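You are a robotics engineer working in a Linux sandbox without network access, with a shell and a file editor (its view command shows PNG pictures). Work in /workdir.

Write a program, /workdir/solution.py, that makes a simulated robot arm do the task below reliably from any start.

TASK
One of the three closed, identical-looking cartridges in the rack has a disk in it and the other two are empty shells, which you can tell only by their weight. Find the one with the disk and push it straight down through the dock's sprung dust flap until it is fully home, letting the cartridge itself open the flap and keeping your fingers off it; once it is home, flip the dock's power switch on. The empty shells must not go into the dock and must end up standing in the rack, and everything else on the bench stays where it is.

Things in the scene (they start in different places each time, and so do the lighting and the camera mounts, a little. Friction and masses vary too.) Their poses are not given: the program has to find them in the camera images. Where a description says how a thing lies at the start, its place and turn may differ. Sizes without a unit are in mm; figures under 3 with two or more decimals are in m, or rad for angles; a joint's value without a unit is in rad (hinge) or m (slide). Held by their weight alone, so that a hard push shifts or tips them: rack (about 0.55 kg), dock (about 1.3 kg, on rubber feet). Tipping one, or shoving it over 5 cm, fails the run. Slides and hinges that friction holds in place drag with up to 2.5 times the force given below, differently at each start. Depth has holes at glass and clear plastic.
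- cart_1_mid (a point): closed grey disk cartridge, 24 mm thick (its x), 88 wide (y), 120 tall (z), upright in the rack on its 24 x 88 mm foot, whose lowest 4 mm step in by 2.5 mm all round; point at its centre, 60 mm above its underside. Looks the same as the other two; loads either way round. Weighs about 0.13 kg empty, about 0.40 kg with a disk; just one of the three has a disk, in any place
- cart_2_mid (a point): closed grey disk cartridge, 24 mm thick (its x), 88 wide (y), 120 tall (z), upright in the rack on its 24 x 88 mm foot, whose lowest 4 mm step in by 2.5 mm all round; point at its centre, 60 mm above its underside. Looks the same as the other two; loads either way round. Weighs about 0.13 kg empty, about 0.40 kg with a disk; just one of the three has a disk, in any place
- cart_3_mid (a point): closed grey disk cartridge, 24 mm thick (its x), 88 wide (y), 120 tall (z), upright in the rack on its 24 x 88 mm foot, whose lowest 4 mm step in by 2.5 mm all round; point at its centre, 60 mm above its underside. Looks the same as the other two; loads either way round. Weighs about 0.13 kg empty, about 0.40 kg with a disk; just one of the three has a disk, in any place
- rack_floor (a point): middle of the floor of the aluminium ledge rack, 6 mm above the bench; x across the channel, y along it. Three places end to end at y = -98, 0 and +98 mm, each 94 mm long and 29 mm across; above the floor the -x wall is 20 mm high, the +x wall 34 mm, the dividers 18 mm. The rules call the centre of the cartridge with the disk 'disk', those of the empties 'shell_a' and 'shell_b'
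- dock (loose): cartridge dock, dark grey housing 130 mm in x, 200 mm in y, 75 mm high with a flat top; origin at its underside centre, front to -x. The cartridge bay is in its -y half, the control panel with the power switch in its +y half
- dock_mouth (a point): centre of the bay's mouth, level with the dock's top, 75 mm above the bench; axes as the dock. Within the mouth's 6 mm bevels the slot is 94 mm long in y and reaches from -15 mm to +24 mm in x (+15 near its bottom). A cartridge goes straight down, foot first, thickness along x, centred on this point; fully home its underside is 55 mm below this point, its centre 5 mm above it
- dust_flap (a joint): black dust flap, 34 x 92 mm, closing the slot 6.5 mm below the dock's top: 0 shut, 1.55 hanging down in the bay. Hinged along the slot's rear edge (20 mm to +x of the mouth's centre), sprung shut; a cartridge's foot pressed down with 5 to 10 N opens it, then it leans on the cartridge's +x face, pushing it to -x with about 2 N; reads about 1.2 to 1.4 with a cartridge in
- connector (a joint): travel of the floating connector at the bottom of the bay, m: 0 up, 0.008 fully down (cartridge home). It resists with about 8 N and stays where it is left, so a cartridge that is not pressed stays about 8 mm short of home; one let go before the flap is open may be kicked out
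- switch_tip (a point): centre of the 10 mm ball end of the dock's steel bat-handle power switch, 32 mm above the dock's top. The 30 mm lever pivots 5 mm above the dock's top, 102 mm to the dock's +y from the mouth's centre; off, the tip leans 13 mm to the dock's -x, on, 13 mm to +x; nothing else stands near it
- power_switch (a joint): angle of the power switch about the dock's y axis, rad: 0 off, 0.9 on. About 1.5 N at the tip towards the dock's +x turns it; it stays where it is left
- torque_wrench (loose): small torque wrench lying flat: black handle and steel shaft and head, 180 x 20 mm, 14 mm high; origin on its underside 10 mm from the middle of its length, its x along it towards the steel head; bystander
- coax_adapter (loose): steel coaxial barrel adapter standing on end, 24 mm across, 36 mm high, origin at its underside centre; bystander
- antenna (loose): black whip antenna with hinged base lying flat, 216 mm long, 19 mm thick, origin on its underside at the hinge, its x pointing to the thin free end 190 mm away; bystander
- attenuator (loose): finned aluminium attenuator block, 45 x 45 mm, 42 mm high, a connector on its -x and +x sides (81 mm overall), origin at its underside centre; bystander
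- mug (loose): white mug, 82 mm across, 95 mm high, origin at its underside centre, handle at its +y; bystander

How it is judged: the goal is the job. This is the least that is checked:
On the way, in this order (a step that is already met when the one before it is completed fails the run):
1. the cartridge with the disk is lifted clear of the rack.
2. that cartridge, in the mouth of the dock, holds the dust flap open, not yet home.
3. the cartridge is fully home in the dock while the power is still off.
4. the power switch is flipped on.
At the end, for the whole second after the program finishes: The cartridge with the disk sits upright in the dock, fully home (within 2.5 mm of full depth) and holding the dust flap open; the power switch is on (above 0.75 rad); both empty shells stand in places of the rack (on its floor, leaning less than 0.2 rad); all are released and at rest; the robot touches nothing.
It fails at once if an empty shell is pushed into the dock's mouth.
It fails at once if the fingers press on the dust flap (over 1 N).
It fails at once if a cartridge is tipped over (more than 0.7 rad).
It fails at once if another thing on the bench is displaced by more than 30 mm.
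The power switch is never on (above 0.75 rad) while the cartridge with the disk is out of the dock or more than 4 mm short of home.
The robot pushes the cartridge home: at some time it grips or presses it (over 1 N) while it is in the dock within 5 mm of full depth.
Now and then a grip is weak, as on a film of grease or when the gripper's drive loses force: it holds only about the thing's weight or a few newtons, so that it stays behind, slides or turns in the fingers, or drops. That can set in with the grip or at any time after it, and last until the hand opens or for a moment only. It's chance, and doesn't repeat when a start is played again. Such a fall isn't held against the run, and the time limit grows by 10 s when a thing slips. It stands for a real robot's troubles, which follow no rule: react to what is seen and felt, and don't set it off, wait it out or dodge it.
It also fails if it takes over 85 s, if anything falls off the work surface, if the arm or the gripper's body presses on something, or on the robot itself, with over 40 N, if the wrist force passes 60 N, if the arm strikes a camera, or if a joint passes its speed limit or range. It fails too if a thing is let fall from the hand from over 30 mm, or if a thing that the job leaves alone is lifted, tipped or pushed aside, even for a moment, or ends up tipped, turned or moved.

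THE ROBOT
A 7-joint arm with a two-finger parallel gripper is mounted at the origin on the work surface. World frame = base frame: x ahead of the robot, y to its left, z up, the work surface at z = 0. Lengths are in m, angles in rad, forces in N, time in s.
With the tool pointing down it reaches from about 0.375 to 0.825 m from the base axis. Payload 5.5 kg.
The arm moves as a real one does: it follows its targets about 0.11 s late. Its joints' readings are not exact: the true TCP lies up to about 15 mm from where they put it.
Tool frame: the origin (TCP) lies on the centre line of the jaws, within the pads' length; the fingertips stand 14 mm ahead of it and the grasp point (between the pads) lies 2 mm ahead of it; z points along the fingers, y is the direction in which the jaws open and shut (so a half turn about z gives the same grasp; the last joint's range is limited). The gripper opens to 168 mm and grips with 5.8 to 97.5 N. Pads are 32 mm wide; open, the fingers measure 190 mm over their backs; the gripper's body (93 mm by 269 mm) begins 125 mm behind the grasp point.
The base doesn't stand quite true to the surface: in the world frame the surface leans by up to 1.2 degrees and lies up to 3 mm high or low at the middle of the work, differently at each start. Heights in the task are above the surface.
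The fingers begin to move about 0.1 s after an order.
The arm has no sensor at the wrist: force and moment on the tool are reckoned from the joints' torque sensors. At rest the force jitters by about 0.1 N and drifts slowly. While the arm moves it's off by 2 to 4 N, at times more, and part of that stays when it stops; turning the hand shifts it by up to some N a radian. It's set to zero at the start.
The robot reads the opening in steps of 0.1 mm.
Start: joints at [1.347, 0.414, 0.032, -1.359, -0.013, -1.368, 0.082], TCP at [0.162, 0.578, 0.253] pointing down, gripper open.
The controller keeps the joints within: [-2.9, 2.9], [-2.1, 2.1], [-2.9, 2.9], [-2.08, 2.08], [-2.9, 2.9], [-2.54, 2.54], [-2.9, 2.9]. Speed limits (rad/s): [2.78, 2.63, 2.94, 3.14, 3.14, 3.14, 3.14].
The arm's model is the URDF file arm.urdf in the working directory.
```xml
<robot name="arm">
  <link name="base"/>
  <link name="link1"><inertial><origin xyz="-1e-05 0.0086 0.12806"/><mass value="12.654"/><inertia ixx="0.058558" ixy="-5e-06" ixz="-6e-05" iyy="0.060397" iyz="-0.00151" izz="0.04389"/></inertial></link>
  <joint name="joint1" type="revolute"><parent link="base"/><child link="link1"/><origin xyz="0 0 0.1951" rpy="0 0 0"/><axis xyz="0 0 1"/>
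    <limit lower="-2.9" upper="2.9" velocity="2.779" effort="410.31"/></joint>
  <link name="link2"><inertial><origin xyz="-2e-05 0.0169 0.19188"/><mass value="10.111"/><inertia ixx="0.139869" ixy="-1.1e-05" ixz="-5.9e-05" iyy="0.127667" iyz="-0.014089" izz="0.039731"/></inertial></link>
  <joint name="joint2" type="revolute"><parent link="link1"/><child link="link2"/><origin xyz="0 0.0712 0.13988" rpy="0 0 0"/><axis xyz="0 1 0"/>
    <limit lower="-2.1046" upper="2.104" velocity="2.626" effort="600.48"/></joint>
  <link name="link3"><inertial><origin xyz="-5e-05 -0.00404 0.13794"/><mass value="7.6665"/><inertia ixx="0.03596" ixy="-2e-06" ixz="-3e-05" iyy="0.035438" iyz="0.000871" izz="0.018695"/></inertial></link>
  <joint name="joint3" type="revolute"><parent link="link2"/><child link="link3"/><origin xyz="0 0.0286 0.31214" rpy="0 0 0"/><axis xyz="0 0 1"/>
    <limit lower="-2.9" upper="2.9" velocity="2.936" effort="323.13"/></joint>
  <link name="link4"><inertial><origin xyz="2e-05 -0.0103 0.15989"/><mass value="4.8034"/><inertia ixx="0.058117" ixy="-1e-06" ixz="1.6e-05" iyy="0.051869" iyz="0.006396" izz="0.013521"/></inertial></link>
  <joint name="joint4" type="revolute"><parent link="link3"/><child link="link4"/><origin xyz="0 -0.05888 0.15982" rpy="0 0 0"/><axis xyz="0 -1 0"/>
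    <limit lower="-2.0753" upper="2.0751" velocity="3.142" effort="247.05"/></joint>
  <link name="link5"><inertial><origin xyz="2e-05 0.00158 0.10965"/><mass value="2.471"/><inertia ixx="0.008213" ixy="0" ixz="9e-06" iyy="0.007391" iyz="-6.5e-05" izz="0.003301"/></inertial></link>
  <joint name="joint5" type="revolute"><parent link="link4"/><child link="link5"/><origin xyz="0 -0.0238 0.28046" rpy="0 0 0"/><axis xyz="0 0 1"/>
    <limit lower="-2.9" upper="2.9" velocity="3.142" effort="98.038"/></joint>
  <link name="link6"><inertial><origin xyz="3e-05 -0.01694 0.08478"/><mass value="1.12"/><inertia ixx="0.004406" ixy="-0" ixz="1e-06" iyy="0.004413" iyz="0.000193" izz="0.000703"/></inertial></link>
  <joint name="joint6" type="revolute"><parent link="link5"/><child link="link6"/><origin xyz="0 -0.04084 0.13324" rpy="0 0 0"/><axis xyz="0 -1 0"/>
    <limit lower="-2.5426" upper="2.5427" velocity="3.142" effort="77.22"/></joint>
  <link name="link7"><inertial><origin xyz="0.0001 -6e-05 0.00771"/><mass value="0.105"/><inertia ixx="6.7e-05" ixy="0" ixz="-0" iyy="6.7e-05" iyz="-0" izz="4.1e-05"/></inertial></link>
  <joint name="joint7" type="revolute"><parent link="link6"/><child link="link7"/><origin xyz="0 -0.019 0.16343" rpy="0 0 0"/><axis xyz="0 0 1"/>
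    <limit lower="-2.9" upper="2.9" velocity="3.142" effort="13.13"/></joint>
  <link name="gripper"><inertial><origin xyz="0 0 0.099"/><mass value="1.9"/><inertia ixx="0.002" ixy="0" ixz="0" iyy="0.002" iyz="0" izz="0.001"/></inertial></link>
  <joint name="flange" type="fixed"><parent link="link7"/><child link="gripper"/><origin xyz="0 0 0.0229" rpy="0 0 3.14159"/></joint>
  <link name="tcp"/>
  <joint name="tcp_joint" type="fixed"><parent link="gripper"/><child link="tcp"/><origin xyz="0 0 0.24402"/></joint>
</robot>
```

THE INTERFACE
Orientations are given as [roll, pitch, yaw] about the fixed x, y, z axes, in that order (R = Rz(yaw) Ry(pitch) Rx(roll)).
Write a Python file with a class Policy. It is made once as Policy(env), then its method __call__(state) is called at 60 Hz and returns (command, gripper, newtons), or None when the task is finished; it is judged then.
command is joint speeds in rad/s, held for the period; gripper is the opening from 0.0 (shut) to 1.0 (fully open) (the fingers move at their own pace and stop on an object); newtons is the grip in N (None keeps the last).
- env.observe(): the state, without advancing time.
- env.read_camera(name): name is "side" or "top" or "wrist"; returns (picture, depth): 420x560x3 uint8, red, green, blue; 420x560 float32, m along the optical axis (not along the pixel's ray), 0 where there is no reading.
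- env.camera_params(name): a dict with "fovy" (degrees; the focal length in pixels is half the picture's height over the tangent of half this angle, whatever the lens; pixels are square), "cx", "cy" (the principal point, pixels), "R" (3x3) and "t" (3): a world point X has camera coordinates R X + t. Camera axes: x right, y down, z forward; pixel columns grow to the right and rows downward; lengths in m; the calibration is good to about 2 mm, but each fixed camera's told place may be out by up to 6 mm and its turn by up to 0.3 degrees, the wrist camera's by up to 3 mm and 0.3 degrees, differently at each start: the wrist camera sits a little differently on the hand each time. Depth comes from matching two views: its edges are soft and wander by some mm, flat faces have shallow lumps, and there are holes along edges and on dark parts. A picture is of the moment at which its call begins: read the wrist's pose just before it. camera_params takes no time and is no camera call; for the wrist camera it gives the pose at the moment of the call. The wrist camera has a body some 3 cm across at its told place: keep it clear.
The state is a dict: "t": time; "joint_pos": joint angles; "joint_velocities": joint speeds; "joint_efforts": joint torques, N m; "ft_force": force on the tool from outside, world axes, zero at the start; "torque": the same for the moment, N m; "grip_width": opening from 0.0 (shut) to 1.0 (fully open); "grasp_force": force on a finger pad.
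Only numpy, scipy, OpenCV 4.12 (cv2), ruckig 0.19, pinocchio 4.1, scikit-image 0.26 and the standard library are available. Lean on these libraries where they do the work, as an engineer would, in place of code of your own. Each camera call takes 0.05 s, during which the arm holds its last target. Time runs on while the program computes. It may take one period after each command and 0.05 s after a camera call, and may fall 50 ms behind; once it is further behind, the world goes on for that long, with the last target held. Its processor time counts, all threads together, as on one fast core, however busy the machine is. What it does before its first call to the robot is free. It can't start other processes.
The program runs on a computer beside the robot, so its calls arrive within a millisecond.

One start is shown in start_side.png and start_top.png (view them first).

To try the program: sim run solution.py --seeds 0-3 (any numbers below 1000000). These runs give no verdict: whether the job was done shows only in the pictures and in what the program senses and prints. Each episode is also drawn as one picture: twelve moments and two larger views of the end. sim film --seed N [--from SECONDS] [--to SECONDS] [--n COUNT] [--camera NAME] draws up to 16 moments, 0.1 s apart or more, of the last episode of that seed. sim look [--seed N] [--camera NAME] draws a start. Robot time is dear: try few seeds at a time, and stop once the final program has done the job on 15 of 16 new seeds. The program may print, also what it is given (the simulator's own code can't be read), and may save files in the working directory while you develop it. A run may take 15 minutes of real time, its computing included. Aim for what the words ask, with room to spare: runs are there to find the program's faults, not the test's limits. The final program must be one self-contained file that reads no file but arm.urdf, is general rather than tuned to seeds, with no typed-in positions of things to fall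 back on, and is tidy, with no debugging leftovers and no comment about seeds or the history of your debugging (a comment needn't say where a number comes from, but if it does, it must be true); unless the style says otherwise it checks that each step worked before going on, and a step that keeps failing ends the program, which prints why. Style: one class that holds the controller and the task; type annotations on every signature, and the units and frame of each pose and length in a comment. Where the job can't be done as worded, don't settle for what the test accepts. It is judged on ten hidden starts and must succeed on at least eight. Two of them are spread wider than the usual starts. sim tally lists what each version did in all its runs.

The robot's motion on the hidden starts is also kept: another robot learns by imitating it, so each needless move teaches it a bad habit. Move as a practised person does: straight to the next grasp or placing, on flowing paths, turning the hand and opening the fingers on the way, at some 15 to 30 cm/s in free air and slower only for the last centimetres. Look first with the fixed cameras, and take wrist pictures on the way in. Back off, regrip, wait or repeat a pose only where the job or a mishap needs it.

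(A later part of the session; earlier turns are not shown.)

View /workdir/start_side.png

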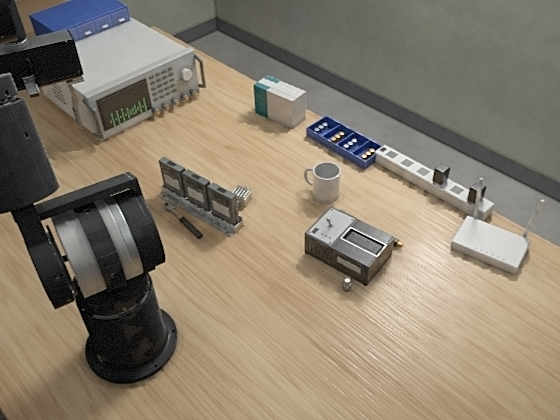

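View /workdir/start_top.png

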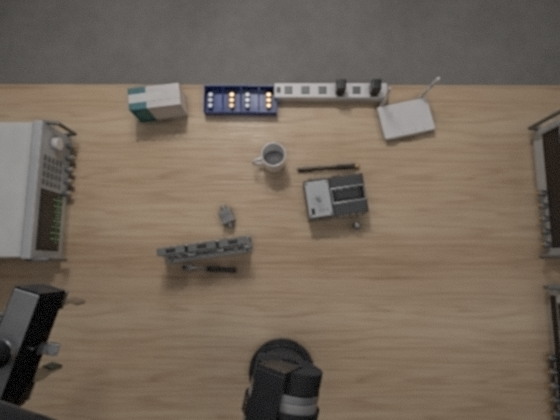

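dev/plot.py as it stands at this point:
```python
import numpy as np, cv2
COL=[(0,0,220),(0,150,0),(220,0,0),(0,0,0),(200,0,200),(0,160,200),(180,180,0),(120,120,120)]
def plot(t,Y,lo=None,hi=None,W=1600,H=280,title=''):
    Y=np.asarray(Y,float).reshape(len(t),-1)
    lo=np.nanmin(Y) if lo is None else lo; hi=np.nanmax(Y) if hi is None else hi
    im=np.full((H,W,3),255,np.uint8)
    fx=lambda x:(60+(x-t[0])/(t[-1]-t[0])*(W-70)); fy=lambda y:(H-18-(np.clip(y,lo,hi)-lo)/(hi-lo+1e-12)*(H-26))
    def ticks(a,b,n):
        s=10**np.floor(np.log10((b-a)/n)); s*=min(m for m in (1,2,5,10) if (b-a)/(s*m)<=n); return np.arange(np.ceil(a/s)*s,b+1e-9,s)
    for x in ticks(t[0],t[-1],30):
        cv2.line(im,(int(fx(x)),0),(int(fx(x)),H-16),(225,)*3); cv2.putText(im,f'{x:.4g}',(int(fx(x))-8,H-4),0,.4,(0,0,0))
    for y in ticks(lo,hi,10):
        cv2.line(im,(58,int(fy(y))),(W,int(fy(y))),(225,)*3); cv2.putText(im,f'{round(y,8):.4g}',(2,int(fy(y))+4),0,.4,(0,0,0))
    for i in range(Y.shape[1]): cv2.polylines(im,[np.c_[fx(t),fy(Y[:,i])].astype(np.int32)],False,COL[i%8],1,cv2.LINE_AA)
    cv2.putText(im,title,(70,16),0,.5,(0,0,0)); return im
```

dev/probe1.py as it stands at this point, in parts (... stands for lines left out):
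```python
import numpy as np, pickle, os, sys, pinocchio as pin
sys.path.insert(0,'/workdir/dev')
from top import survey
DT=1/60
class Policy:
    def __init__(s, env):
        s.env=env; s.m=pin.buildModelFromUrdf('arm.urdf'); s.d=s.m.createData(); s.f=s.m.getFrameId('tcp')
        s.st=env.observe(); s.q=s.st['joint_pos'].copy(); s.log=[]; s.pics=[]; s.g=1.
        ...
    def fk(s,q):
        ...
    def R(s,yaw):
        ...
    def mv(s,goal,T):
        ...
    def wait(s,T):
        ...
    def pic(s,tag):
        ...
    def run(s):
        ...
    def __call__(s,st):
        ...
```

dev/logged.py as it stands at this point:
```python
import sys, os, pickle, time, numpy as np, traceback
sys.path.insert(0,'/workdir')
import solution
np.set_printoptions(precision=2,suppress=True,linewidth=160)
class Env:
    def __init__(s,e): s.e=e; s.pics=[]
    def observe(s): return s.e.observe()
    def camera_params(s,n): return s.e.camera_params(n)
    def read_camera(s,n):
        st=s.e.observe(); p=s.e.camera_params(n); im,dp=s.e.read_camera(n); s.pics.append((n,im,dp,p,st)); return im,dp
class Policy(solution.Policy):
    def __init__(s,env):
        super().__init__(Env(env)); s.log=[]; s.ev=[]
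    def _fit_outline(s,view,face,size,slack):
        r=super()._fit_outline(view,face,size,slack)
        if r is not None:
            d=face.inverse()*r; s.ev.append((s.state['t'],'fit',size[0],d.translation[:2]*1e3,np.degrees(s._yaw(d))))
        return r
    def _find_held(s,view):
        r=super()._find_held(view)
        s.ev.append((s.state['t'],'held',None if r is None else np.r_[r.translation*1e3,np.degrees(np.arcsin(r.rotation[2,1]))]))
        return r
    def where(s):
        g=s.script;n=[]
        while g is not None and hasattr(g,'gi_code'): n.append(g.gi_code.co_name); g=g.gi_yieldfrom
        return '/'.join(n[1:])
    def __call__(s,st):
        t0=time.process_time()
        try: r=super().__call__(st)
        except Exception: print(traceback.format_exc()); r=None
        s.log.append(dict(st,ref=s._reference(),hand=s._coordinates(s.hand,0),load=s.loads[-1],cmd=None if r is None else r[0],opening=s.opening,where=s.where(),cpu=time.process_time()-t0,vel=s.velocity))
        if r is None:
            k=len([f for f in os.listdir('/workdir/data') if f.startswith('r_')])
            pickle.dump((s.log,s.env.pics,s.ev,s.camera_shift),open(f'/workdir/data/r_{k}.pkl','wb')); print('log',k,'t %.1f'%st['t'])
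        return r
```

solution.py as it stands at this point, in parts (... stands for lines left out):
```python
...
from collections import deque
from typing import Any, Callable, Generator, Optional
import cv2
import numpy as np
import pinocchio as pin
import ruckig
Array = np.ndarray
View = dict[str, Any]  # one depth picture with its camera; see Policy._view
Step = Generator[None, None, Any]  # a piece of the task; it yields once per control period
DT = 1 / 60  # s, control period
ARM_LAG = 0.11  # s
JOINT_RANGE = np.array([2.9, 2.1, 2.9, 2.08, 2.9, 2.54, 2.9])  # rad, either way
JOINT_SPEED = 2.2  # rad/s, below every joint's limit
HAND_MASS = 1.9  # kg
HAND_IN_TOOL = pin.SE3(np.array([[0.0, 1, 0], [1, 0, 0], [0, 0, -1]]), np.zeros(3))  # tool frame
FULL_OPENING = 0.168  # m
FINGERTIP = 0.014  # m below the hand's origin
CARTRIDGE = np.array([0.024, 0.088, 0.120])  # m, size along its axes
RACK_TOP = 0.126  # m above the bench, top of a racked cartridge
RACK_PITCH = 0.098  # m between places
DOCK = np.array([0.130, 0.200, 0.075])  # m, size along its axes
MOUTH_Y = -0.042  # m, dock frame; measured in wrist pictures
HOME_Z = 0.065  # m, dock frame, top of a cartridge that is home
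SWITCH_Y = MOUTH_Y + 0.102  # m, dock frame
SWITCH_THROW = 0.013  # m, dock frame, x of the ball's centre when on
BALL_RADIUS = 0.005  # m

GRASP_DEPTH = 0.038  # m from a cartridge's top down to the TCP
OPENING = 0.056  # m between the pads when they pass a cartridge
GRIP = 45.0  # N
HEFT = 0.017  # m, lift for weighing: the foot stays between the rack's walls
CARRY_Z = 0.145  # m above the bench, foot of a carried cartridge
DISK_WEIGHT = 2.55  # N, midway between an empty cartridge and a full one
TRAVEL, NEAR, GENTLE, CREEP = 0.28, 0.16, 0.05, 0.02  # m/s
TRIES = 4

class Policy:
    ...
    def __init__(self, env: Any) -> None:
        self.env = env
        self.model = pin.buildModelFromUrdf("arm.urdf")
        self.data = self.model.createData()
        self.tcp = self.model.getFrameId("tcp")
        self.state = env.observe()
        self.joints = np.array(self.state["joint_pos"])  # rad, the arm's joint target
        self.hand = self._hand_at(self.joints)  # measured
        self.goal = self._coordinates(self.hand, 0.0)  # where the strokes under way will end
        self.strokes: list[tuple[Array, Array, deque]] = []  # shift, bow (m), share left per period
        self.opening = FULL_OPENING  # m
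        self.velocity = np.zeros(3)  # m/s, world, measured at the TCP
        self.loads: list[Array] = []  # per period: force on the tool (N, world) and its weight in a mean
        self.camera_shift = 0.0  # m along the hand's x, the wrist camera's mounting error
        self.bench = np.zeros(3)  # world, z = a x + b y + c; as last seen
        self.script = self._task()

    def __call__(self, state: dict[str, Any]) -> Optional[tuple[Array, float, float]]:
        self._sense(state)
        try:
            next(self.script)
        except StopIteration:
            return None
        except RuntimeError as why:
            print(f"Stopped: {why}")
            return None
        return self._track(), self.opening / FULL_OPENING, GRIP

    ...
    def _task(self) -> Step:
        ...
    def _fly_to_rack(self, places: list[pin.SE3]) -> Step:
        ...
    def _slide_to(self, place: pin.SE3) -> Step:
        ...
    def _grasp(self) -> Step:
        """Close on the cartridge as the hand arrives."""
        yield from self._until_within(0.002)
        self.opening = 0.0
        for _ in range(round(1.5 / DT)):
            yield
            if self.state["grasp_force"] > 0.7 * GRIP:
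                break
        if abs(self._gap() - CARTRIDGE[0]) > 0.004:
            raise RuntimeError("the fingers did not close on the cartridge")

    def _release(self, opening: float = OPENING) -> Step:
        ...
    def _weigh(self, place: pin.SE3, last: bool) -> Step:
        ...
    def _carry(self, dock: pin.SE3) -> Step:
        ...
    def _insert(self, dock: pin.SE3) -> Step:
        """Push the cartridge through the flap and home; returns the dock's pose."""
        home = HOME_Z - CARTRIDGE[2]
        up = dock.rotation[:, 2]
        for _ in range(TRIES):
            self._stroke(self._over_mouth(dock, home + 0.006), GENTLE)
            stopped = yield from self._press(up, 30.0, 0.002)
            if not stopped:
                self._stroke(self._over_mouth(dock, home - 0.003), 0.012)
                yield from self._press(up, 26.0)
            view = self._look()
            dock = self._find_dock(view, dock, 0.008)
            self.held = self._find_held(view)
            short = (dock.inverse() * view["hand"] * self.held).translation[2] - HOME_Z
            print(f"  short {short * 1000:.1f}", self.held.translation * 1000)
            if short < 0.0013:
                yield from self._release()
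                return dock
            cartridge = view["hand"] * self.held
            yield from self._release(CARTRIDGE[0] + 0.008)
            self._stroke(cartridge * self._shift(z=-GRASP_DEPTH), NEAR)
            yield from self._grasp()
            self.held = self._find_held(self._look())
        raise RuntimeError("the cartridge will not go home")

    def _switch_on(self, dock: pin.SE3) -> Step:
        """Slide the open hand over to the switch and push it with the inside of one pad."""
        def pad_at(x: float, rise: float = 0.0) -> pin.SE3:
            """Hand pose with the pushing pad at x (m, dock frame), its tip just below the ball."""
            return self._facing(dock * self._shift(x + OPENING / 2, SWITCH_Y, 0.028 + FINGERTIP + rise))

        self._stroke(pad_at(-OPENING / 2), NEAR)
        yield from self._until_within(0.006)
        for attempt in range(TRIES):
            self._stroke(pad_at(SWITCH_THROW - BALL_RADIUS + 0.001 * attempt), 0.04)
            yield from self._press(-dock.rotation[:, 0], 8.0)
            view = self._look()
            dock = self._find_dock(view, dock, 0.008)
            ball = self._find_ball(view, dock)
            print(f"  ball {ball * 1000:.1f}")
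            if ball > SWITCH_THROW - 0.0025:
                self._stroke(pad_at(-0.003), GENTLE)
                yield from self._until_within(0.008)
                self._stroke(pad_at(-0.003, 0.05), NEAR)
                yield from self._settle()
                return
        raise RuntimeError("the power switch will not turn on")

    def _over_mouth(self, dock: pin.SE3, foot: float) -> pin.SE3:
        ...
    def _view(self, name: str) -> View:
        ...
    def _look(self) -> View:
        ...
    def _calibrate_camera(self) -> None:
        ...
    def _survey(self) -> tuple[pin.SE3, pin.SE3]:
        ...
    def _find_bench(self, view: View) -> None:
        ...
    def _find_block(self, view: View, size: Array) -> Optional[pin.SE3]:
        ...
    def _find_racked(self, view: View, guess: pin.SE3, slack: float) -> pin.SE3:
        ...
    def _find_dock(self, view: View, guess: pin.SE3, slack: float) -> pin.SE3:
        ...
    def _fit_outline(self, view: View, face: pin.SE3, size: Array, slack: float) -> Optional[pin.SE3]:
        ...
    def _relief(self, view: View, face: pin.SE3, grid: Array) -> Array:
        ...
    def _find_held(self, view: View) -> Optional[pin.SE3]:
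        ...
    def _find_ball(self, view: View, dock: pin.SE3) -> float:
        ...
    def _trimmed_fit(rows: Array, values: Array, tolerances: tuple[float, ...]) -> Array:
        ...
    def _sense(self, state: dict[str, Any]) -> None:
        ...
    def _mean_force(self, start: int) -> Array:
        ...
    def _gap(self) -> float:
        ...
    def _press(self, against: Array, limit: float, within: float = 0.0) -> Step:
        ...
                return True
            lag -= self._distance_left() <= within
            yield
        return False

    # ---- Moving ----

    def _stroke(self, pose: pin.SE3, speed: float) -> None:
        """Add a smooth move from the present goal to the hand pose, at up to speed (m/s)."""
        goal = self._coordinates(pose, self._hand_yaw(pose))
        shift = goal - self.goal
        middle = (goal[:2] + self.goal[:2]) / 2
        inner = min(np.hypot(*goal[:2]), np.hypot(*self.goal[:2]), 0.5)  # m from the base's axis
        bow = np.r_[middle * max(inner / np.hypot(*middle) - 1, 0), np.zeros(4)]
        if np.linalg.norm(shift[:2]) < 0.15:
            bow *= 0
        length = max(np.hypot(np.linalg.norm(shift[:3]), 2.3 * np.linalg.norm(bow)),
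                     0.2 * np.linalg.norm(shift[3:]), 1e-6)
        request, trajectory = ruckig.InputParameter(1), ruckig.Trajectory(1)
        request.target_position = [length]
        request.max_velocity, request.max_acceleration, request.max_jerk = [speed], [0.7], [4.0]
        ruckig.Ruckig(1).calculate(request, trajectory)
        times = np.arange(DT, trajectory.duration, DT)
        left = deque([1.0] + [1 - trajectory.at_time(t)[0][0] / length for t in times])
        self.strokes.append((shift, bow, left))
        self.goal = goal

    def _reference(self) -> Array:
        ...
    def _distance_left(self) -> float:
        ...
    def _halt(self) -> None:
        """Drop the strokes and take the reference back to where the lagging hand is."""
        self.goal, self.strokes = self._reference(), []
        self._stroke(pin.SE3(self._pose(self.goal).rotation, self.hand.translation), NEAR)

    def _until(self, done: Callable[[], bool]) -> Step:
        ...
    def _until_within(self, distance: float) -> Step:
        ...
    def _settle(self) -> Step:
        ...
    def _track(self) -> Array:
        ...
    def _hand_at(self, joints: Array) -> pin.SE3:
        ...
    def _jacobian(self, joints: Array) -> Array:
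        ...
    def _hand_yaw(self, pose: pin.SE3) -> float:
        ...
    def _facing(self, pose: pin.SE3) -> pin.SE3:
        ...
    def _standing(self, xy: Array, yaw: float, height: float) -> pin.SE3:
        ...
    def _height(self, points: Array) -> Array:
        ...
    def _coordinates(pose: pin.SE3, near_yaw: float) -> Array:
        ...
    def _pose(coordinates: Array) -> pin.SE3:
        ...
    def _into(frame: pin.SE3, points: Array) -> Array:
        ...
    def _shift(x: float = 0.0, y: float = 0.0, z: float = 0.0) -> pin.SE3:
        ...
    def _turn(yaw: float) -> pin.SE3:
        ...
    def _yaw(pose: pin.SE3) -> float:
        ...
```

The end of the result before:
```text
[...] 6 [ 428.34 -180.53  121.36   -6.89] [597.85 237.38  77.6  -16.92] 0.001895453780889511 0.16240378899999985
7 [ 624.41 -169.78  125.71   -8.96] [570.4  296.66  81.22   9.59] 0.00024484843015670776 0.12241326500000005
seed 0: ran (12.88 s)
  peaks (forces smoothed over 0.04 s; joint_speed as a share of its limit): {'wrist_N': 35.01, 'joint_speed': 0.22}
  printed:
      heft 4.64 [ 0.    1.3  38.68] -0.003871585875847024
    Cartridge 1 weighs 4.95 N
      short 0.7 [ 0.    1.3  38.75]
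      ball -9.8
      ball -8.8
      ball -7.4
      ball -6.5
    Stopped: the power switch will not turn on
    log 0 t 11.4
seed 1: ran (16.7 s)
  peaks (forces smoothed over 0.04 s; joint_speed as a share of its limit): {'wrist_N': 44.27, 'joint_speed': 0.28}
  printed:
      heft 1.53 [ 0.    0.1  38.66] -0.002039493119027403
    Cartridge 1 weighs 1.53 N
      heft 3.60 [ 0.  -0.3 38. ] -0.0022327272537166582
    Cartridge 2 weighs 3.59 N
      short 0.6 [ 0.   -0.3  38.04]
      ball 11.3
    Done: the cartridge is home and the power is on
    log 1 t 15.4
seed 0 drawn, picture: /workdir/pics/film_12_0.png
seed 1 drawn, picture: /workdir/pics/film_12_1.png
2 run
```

```bash
cd /workdir; cat > dev/show.py <<'E'
import sys,pickle,numpy as np,cv2
sys.path.insert(0,'/workdir/dev'); from plot import plot
np.set_printoptions(precision=2,suppress=True,linewidth=160)
k=int(sys.argv[1]); log,pics,ev,sh=pickle.load(open(f'/workdir/data/r_{k}.pkl','rb'))
A=lambda n:np.array([l[n] for l in log]); t=A('t')
s=(t>=float(sys.argv[2]))&(t<=float(sys.argv[3])) if len(sys.argv)>3 else t>=0
for e in ev: print('%.2f'%e[0],*e[1:])
w=None
for l in log:
    if l['where']!=w: w=l['where']; print('%.2f %s'%(l['t'],w),end=' | ')
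print('\nmax cpu',np.sort(A('cpu'))[-5:])
P=[plot(t[s],A('load')[s,:3],-8,14,H=330,title='F'),plot(t[s],np.c_[A('vel'),np.linalg.norm(A('vel'),axis=1)][s],title='vel',H=240),
 plot(t[s],(A('hand')-A('ref'))[s,:3]*1e3,-6,6,title='hand-ref mm',H=240),plot(t[s],np.c_[A('grip_width')*168,A('grasp_force'),A('load')[:,2]][s],0,70,title='gap, grasp force, Fz',H=240)]
cv2.imwrite('/workdir/pics/f.png',np.vstack(P))
I=[]
for n,im,dp,p,st in pics:
    if n=='wrist' and s[min(np.searchsorted(t,st['t']),len(t)-1)]:
        i=im[:310,150:450,::-1].copy(); cv2.putText(i,'%.2f'%st['t'],(5,15),0,.5,(0,0,255)); I.append(i)
while len(I)%6 or not I: I.append(np.zeros((310,300,3),np.uint8))
cv2.imwrite('/workdir/pics/w.png',np.vstack([np.hstack(I[i:i+6]) for i in range(0,len(I),6)]))
E
python3 dev/show.py 0
```

View /workdir/pics/f.png

View /workdir/pics/w.png

View /workdir/pics/film_12_1.png

```text
2.38 fit 0.024 [-6.57 -9.92] 0.08491216882159819
2.88 fit 0.024 [ 0.15 -0.22] -0.5041830015986793
4.27 held [ 0.    1.3  38.68 -0.22]
7.03 fit 0.13 [-12.49  -3.79] 0.2883829438617443
7.03 held [ 0.    1.3  38.7  -0.24]
7.68 fit 0.13 [0.21 1.77] 0.10181078034464339
7.68 held [ 0.    0.5  38.69 -0.28]
9.75 fit 0.13 [ 0.73 -0.08] -0.12645257825494718
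9.75 held [ 0.    1.3  38.75 -0.16]
11.38 fit 0.13 [-0.09 -0.6 ] -0.27192963968178746
11.38 fit 0.13 [0.32 0.21] 0.2257066561084325
11.38 fit 0.13 [0.15 0.22] 0.16069548895955604
11.38 fit 0.13 [-0.28 -0.2 ] -0.22030607239741123
0.00 _fly_to_rack/_until_within/_until | 2.88 _weigh/_grasp/_until_within/_until | 3.45 _weigh/_grasp | 3.75 _weigh/_until | 4.27 _weigh/_until_within/_until | 4.97 _carry/_until_within/_until | 7.68 _insert/_press | 9.75 _insert/_release | 10.00 _switch_on/_until_within/_until | 10.85 _switch_on/_press | 11.38  | 
max cpu [0.03 0.03 0.03 0.1  0.18]
```

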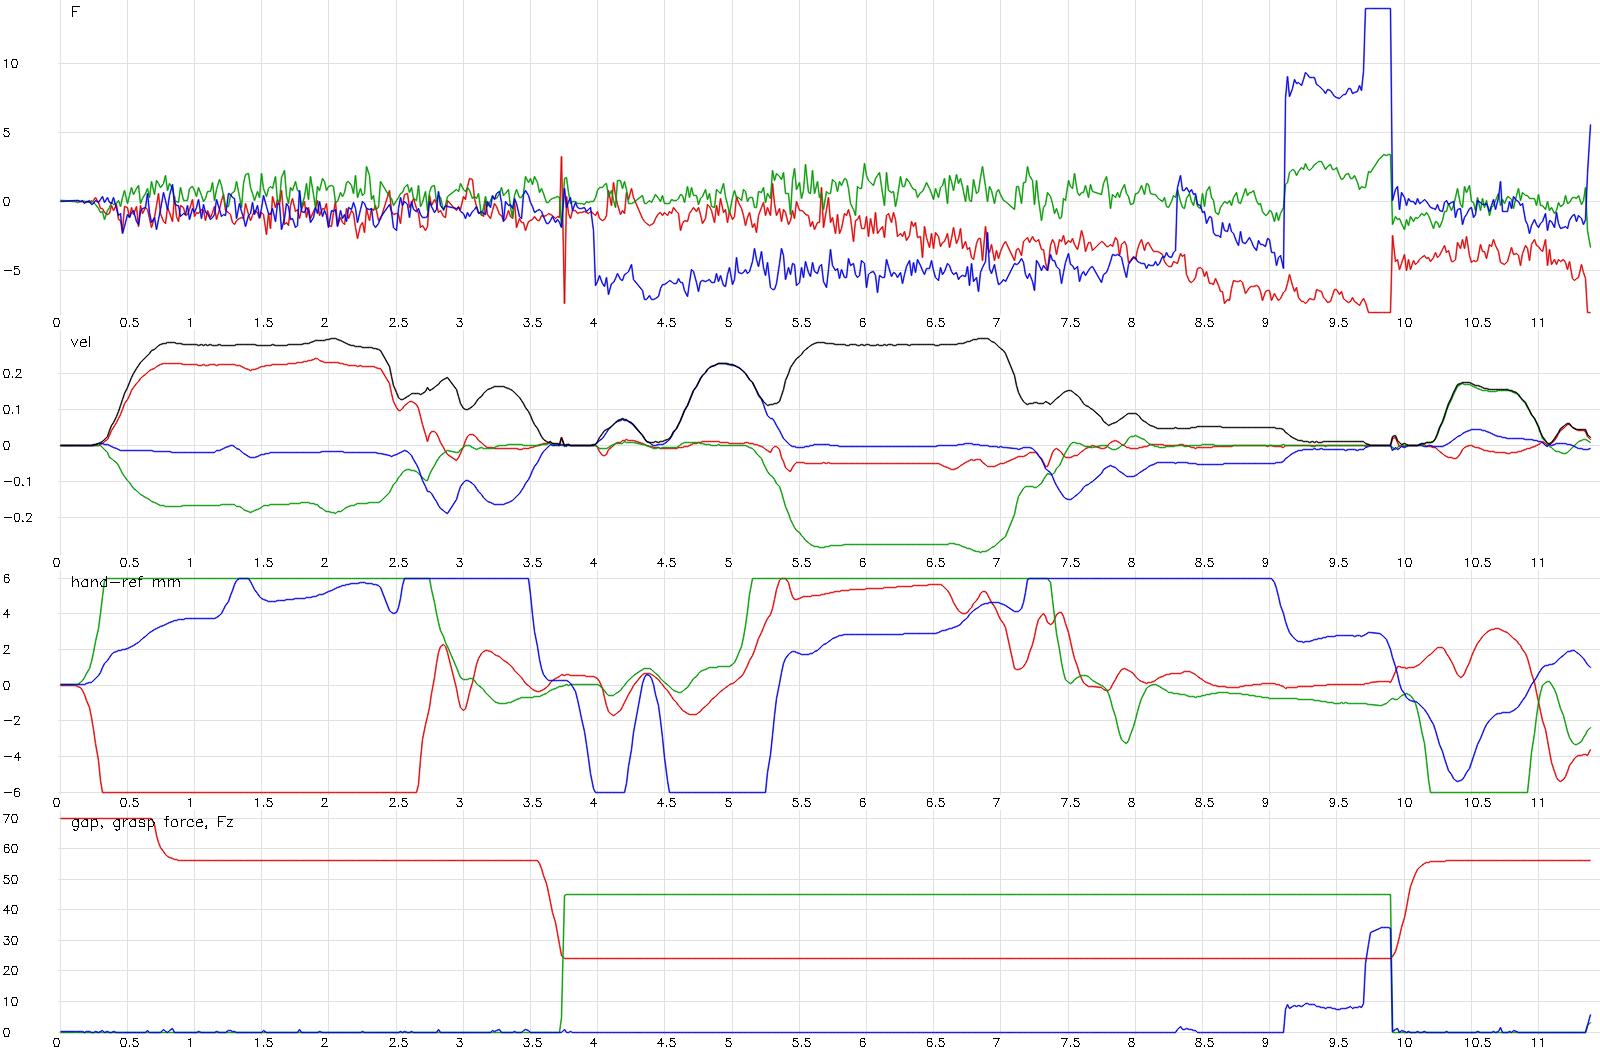

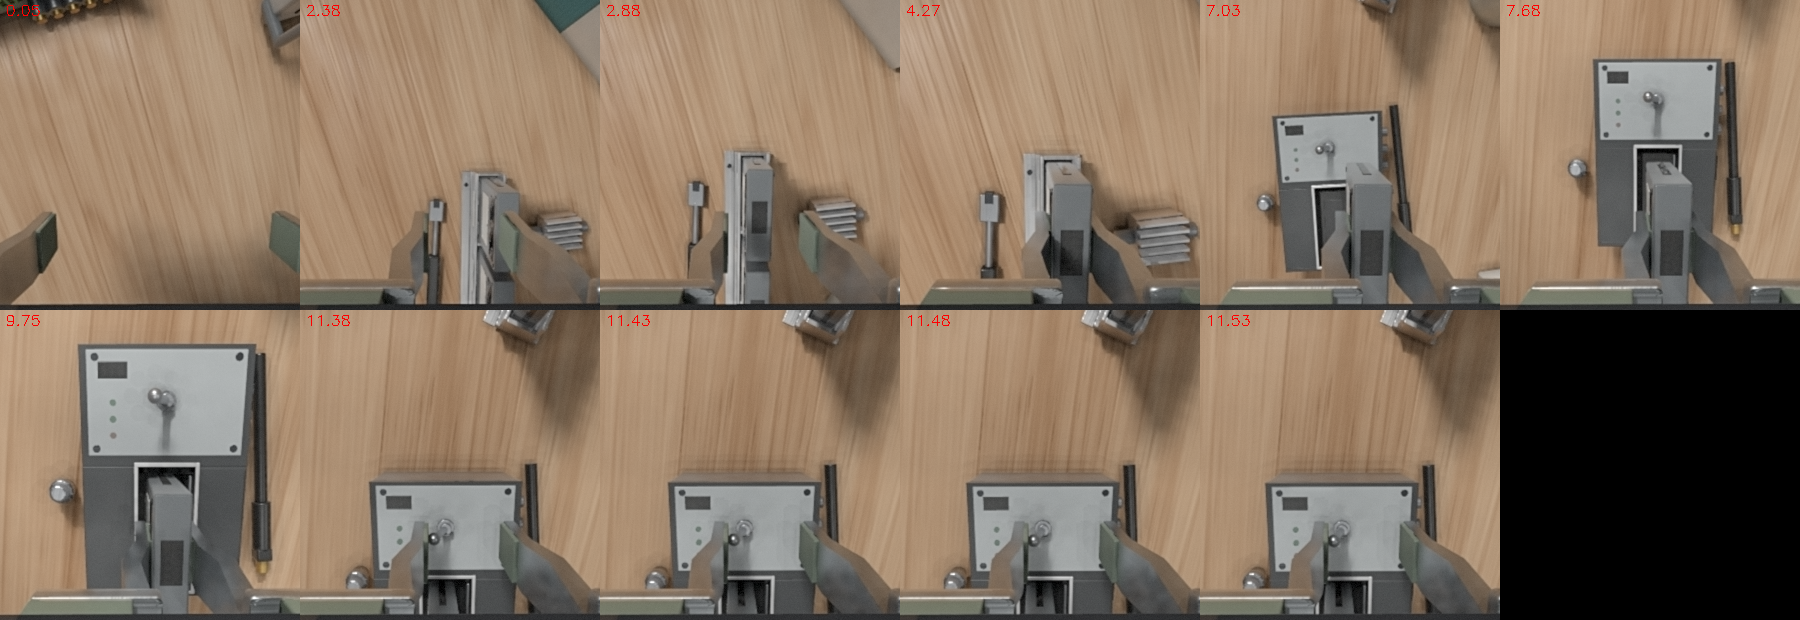

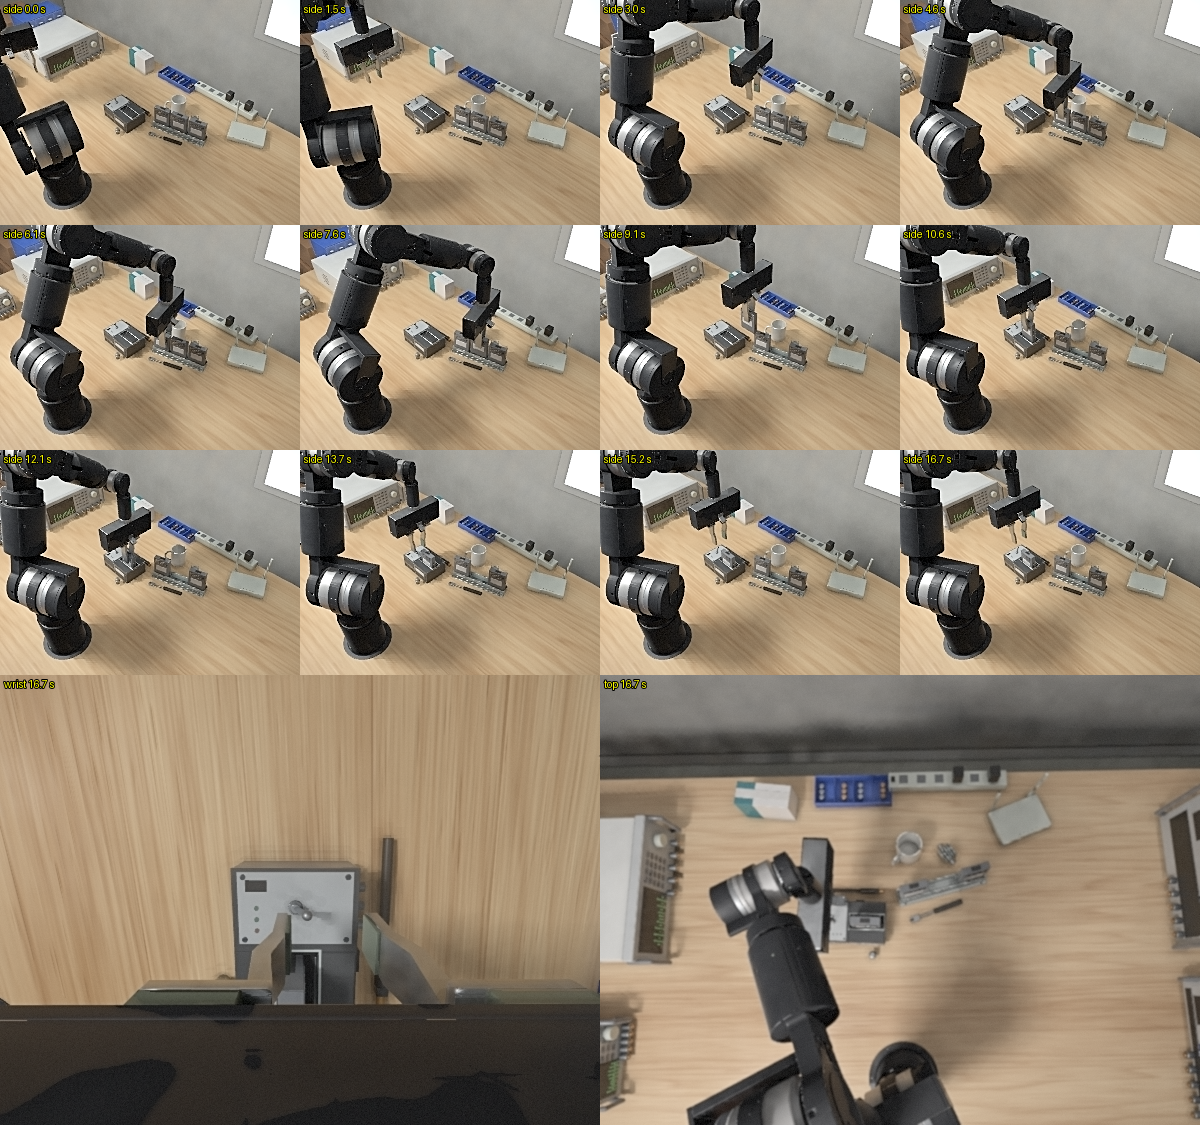

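```bash
cd /workdir; python3 - <<'E'
s=open('solution.py').read()
def rep(a,b):
    global s
    assert s.count(a)==1,(a,s.count(a)); s=s.replace(a,b)
rep('GRIP = 45.0  # N','GRIP, FIRM_GRIP = 24.0, 50.0  # N')
rep("        self.opening = FULL_OPENING  # m\n","        self.opening = FULL_OPENING  # m\n        self.grip = GRIP  # N\n")
rep("self.opening / FULL_OPENING, GRIP","self.opening / FULL_OPENING, self.grip")
rep("        self.opening = 0.0\n","        self.opening, self.grip = 0.0, GRIP\n")
rep('''            self._stroke(self._over_mouth(dock, home + 0.006), GENTLE)
            stopped = yield from self._press(up, 30.0, 0.002)
            if not stopped:
                self._stroke(self._over_mouth(dock, home - 0.003), 0.012)
                yield from self._press(up, 26.0)
''','''            self._stroke(self._over_mouth(dock, home + 0.002), GENTLE)
            stopped = yield from self._press(up, 28.0, 0.0012)
            if not stopped:
                self.grip = FIRM_GRIP
                self._stroke(self._over_mouth(dock, home - 0.003), 0.008)
                yield from self._press(up, 28.0, 0.0042)
                drag = (self._mean_force(len(self.loads) - 6) - self.tare) @ up
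                yield from self._press(up, min(max(drag, 12.0) + 6.0, 28.0))
''')
a=s.index('        def pad_at(');b=s.index('        raise RuntimeError("the power switch will')
s=s[:a]+'''        def pad_at(x: float, tip: float) -> pin.SE3:
            """Hand pose with the pushing pad's face at x and its tip at this height (m, dock frame)."""
            return self._facing(dock * self._shift(x + OPENING / 2, SWITCH_Y, tip + FINGERTIP))

        start = len(self.loads) + 10
        self._stroke(pad_at(-0.024, 0.023), NEAR)
        yield from self._until_within(0.008)
        self.tare = self._mean_force(start)
        for attempt in range(TRIES):
            # The pad follows the ball's arc, or its friction would hold the ball down.
            self._stroke(pad_at(SWITCH_THROW - BALL_RADIUS + 0.001 * attempt, 0.028), GENTLE,
                         0.0 if attempt else 0.005)
            yield from self._press(-dock.rotation[:, 0], 9.0 + 2 * attempt)
            self._stroke(pad_at(-0.004, 0.028), GENTLE)
            yield from self._until_within(0.001)
            view = self._look()
            dock = self._find_dock(view, dock, 0.008)
            ball = self._find_ball(view, dock)
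            print(f"  ball {ball * 1000:.1f}")
            if ball > SWITCH_THROW - 0.0025:
                self._stroke(pad_at(-0.004, 0.08), NEAR)
                yield from self._settle()
                return
'''+s[b:]
rep('def _stroke(self, pose: pin.SE3, speed: float) -> None:','def _stroke(self, pose: pin.SE3, speed: float, arch: float = 0.0) -> None:')
rep('''            bow *= 0
''','''            bow *= 0
        bow[2] = arch
''')
rep("        request.target_position = [length]\n","        request.target_position, request.minimum_duration = [length], 0.35\n")
rep('''        self.goal, self.strokes = self._reference(), []
        self._stroke(pin.SE3(self._pose(self.goal).rotation, self.hand.translation), NEAR)
''','''        self.goal = np.r_[self.hand.translation, self._reference()[3:]]
        shift = self.goal - self._reference() if not self.strokes else None
''')
rep('''        self.goal = np.r_[self.hand.translation, self._reference()[3:]]
        shift = self.goal - self._reference() if not self.strokes else None
''','''        reference = self._reference()
        self.goal = np.r_[self.hand.translation, reference[3:]]
        self.strokes = [(self.goal - reference, np.zeros(6), deque([1.0, 0.7, 0.4, 0.15]))]
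''')
open('solution.py','w').write(s)
E
sim run dev/logged.py --seeds 0,2-8 | grep -v drawn
```

```text
seed 0: ran (14.27 s)
  peaks (forces smoothed over 0.04 s; joint_speed as a share of its limit): {'wrist_N': 24.65, 'joint_speed': 0.22}
  printed:
      heft 4.64 [ 0.    1.3  36.61] -0.0015331432573410045
    Cartridge 1 weighs 4.96 N
      short 0.8 [ 0.    1.3  36.65]
      ball 11.9
    Done: the cartridge is home and the power is on
    log 4 t 13.0
seed 2: ran (18.98 s, 0.05 s of it while the program computed)
  peaks (forces smoothed over 0.04 s; joint_speed as a share of its limit): {'wrist_N': 28.45, 'joint_speed': 0.2}
  printed:
      heft 1.30 [ 0.   -0.3  38.07] -0.0036064536603824917
    Cartridge 1 weighs 1.30 N
      heft 2.04 [ 0.   -0.3  37.35] -0.002864847495910405
    Cartridge 2 weighs 2.04 N
      heft 4.92 [ 0.   -0.3  37.35] -0.00010551689013475323
    Cartridge 3 weighs 5.04 N
      short 0.4 [ 0.   -0.3  37.41]
      ball 12.7
    Done: the cartridge is home and the power is on
    log 5 t 17.7
seed 3: ran (15.05 s)
  peaks (forces smoothed over 0.04 s; joint_speed as a share of its limit): {'wrist_N': 27.89, 'joint_speed': 0.24}
  printed:
      heft 4.75 [ 0.   0.5 38.4] -0.004271088086542287
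    Cartridge 1 weighs 4.71 N
      short 0.4 [ 0.    0.5  38.43]
      ball 11.2
    Done: the cartridge is home and the power is on
    log 3 t 13.8
seed 4: ran (13.87 s)
  peaks (forces smoothed over 0.04 s; joint_speed as a share of its limit): {'wrist_N': 27.47, 'joint_speed': 0.19}
  printed:
      heft 4.80 [ 0.    0.5  38.36] -0.006784064191539359
    Cartridge 1 weighs 4.98 N
      short 0.6 [ 0.   0.5 38.4]
      ball 12.6
    Done: the cartridge is home and the power is on
    log 2 t 12.6
seed 5: ran (16.77 s)
  peaks (forces smoothed over 0.04 s; joint_speed as a share of its limit): {'wrist_N': 40.71, 'joint_speed': 0.27}
  printed:
      heft 1.57 [ 0.    0.1  36.71] -0.007178061631430355
    Cartridge 1 weighs 1.57 N
      heft 2.63 [ 0.  -0.3 38.6] -0.006594776920605834
    Cartridge 2 weighs 2.72 N
      short 1.0 [ 0.    0.5  38.55]
      ball 12.5
    Done: the cartridge is home and the power is on
    log 7 t 15.5
seed 6: ran (19.97 s)
  peaks (forces smoothed over 0.04 s; joint_speed as a share of its limit): {'wrist_N': 26.34, 'joint_speed': 0.22}
  printed:
      heft 2.13 [ 0.   -0.7  37.75] -0.00641221911809773
    Cartridge 1 weighs 2.13 N
      heft 0.87 [ 0.   -0.3  37.22] -0.0027555139781388666
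    Cartridge 2 weighs 0.87 N
      heft 3.84 [ 0.   -0.3  37.28] -0.005053830702208594
    Cartridge 3 weighs 4.58 N
      short 0.1 [ 0.   -0.3  37.27]
      ball 11.9
    Done: the cartridge is home and the power is on
    log 8 t 18.7
seed 7: ran (15.66 s, 0.06 s of it while the program computed)
  peaks (forces smoothed over 0.04 s; joint_speed as a share of its limit): {'wrist_N': 23.41, 'joint_speed': 0.2}
  printed:
      heft 3.25 [ 0.    0.5  37.75] -0.002496244013396406
    Cartridge 1 weighs 3.85 N
      short 0.2 [ 0.    0.5  37.84]
      ball 10.1
      ball 12.5
    Done: the cartridge is home and the power is on
    log 6 t 14.4
seed 8: ran (18.52 s)
  peaks (forces smoothed over 0.04 s; joint_speed as a share of its limit): {'wrist_N': 29.04, 'joint_speed': 0.26}
  printed:
      heft 1.94 [ 0.    0.5  37.86] -0.004545650783415832
    Cartridge 1 weighs 1.94 N
      heft 1.86 [ 0.    0.5  37.33] -0.0014935985773290238
    Cartridge 2 weighs 1.86 N
      heft 4.35 [ 0.    0.5  37.45] -0.0017023127069665423
    Cartridge 3 weighs 4.78 N
      short 0.2 [ 0.   -0.3  37.47]
      ball 12.5
    Done: the cartridge is home and the power is on
    log 9 t 17.2
8 run
```

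```bash
cd /workdir; cat > dev/wt.py <<'E'
import sys,pickle,numpy as np,cv2
sys.path.insert(0,'/workdir/dev'); from plot import plot
from scipy.ndimage import gaussian_filter1d as gf
P=[]
for k in map(int,sys.argv[1:]):
    log,pics,ev,sh=pickle.load(open(f'/workdir/data/r_{k}.pkl','rb'))
    A=lambda n:np.array([l[n] for l in log]); t=A('t');L=A('load')
    P.append(plot(t,np.c_[L[:,0]*.5+2,A('grasp_force')/12,L[:,2],gf(L[:,2]*L[:,3],10)/gf(L[:,3]+1e-6,10),A('vel')[:,2]*10+2],-7,4,H=300,title=f'{k}: Fx/2+2 red, grip green, Fz blue, mean black, vz magenta'))
cv2.imwrite('/workdir/pics/f.png',np.vstack(P))
E
python3 dev/wt.py 7 8 9 5 6
```

View /workdir/pics/f.png

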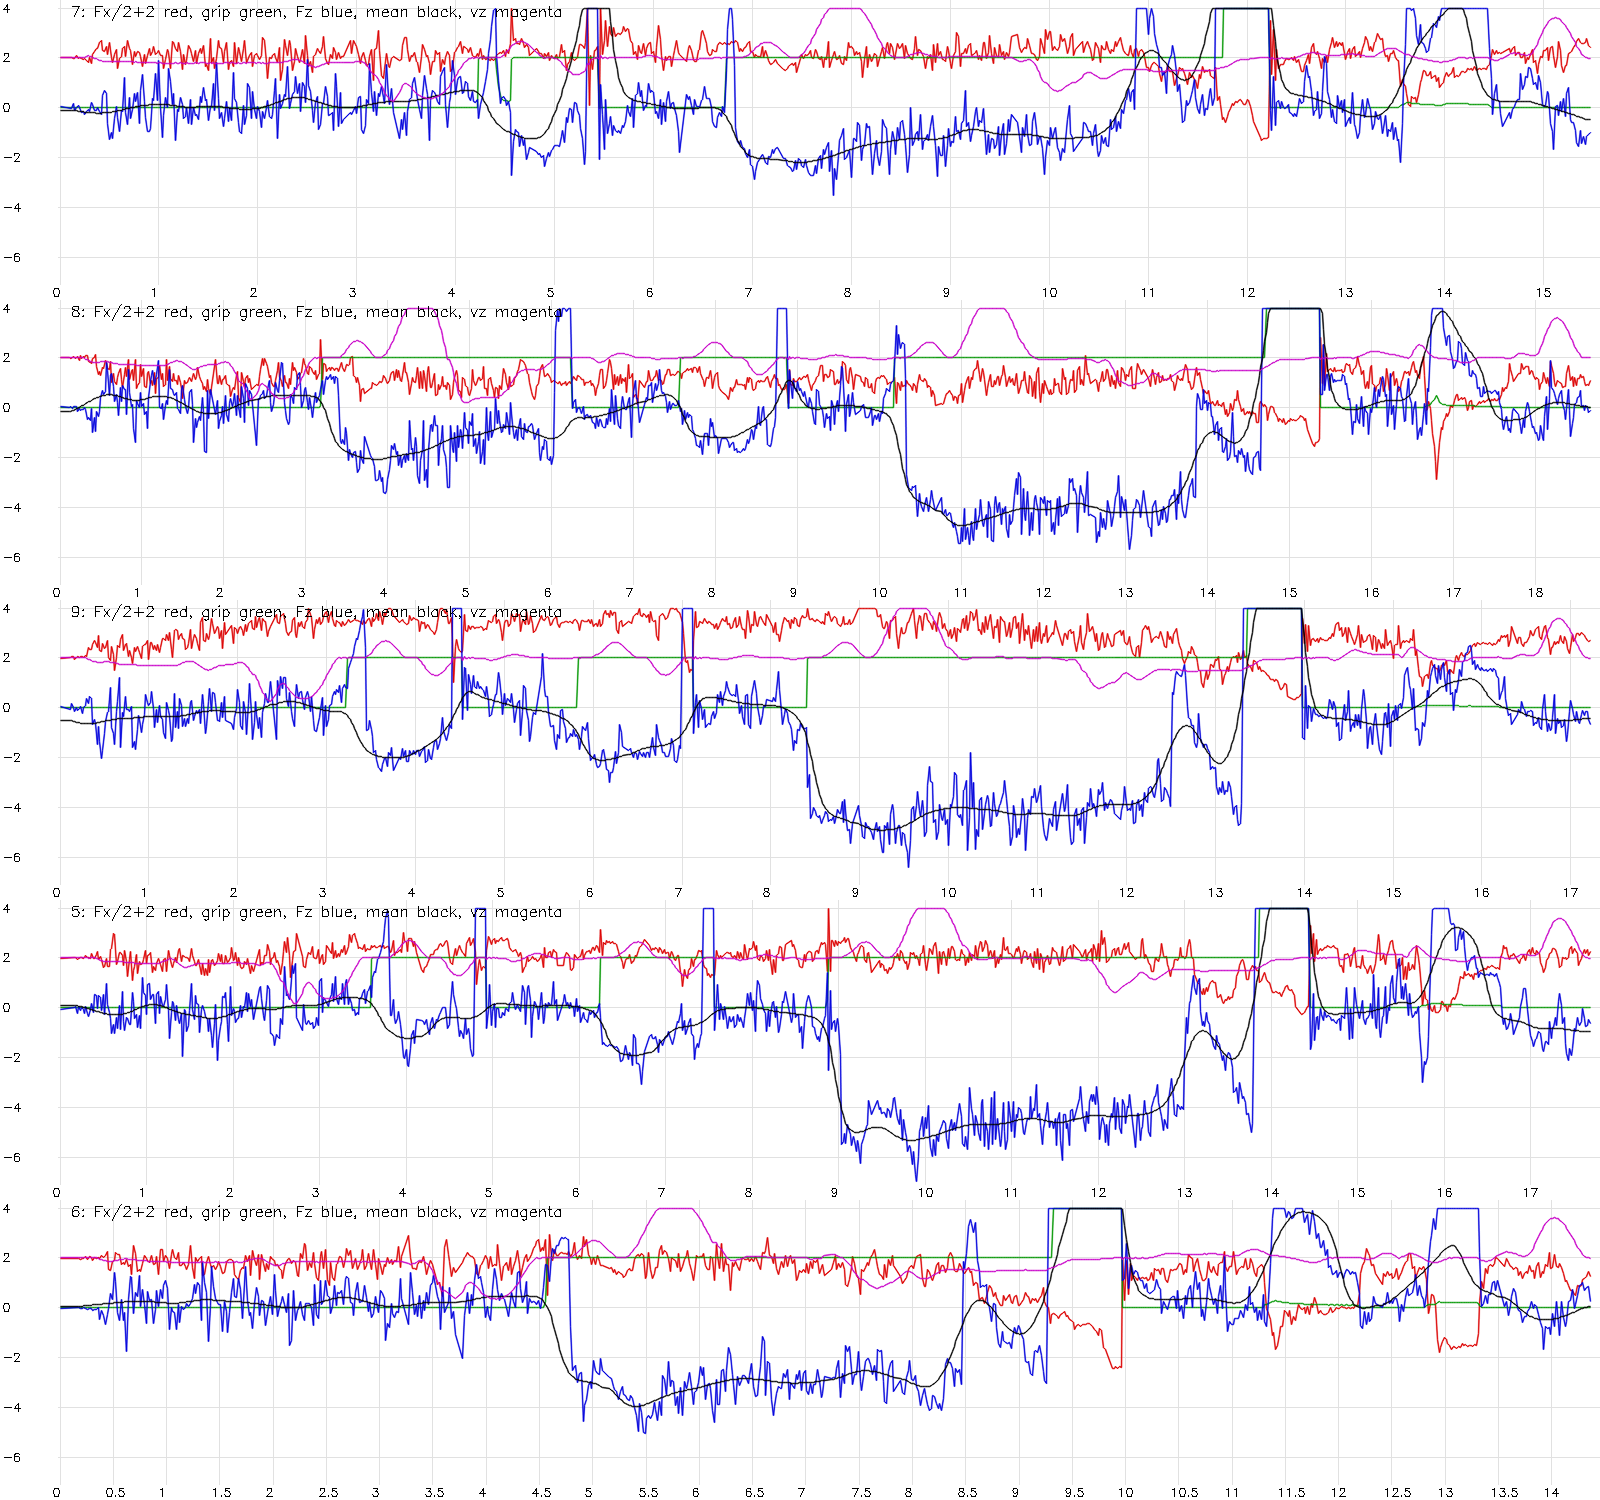

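```bash
cd /workdir; cat > dev/reg.py <<'E'
import sys,pickle,numpy as np,pinocchio as pin
np.set_printoptions(precision=2,suppress=True,linewidth=160)
m=pin.buildModelFromUrdf('arm.urdf');D=m.createData();f=m.getFrameId('tcp')
rows=[]
for k in range(1,10):
    log,pics,ev,sh=pickle.load(open(f'/workdir/data/r_{k}.pkl','rb'))
    A=lambda n:np.array([l[n] for l in log]); t=A('t');L=A('load');w=A('where');g=A('grasp_force');z=A('hand')[:,2];V=A('vel');v=A('joint_velocities');q=A('joint_pos')
    i0=np.argmax(g>1); ic=np.argmax(['_carry' in x for x in w]); ii=np.argmax(['_insert' in x for x in w])
    ig=max(i for i in range(ic) if g[i]<1)
    i=np.arange(len(t)); free=(i<i0-5)&(i>i0-150); held=(i>ig+28)&(i<ii)
    s=free|held
    Jp=np.array([np.linalg.pinv(pin.computeFrameJacobian(m,D,x,f,pin.LOCAL_WORLD_ALIGNED).T)[2] for x in q])
    az=np.gradient(V[:,2],t)
    rows.append((k,free[s],held[s],L[s],V[s],v[s],Jp[s],az[s]))
    print(k,'peak Fz put-back %.1f insert %.1f'%(L[:ic,2].max(),L[ic:,2].max()))
def fit(name,feat,per=False):
    X=[];Y=[];W=[]
    for n,(k,fr,he,L,V,v,Jp,az) in enumerate(rows):
        E=np.zeros((len(L),2*len(rows)));E[:,2*n]=1;E[:,2*n+1]=-1.*he
        X.append(np.c_[E,feat(V,v,Jp,az,he)]);Y.append(L[:,2]);W.append(np.sqrt(L[:,3]))
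    X=np.vstack(X);Y=np.concatenate(Y);W=np.concatenate(W)
    c=np.linalg.lstsq(X*W[:,None],Y*W,rcond=None)[0];r=Y-X@c
    print(name,c[2*len(rows):],'rms %.4f'%np.sqrt(np.sum((r*W)**2)/np.sum(W*W)),'weights',c[1:2*len(rows):2])
fit('none',lambda V,v,J,a,h:np.c_[a*h])
for e in(.003,.01,.03,.1):fit(f'vz{e}',lambda V,v,J,a,h:np.c_[np.tanh(V[:,2]/e),a*h,a])
fit('dir',lambda V,v,J,a,h:np.c_[V[:,2]/(np.linalg.norm(V,axis=1)+.003),a*h,a])
fit('dir+v',lambda V,v,J,a,h:np.c_[V[:,2]/(np.linalg.norm(V,axis=1)+.003),V[:,2],a*h,a])
for e in(.003,.02,.06,.2):fit(f'joint{e}',lambda V,v,J,a,h:np.c_[(J*np.tanh(v/e))[:,[1,3,5]],a*h])
E
python3 dev/reg.py
```

```text
1 peak Fz put-back 20.6 insert 44.0
2 peak Fz put-back 1.7 insert 28.3
3 peak Fz put-back 0.9 insert 25.9
4 peak Fz put-back 1.2 insert 24.0
5 peak Fz put-back 18.7 insert 27.4
6 peak Fz put-back 2.8 insert 24.0
7 peak Fz put-back 48.4 insert 24.1
8 peak Fz put-back 17.8 insert 27.2
9 peak Fz put-back 29.9 insert 28.6
none [-0.65] rms 0.6771 weights [3.47 4.55 4.21 4.48 4.62 3.31 1.51 4.44 4.1 ]
vz0.003 [-0.17 -0.52 -0.11] rms 0.6708 weights [3.22 4.32 4.01 4.3  4.48 3.08 1.23 4.29 3.9 ]
vz0.01 [-0.23 -0.52 -0.1 ] rms 0.6688 weights [3.18 4.27 3.96 4.24 4.4  3.02 1.19 4.21 3.83]
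vz0.03 [-0.3  -0.54 -0.08] rms 0.6646 weights [3.21 4.25 3.98 4.24 4.37 3.04 1.21 4.16 3.8 ]
vz0.1 [-0.38 -0.55 -0.06] rms 0.6605 weights [3.28 4.33 4.03 4.3  4.42 3.1  1.29 4.2  3.87]
dir [-0.35 -0.5  -0.09] rms 0.6591 weights [3.32 4.39 4.06 4.33 4.46 3.13 1.34 4.25 3.92]
dir+v [-0.31 -0.24 -0.51 -0.09] rms 0.6591 weights [3.32 4.39 4.06 4.33 4.45 3.13 1.33 4.25 3.92]
joint0.003 [-0.23 -0.1   0.01 -0.58] rms 0.6598 weights [3.31 4.46 4.01 4.38 4.48 3.16 1.26 4.23 3.92]
joint0.02 [-0.25 -0.12  0.02 -0.58] rms 0.6587 weights [3.31 4.46 4.02 4.38 4.48 3.15 1.28 4.25 3.92]
joint0.06 [-0.28 -0.13  0.02 -0.57] rms 0.6587 weights [3.3  4.46 4.01 4.38 4.48 3.15 1.26 4.22 3.91]
joint0.2 [-0.34 -0.09 -0.04 -0.58] rms 0.6593 weights [3.29 4.46 4.   4.38 4.46 3.13 1.22 4.19 3.88]
```

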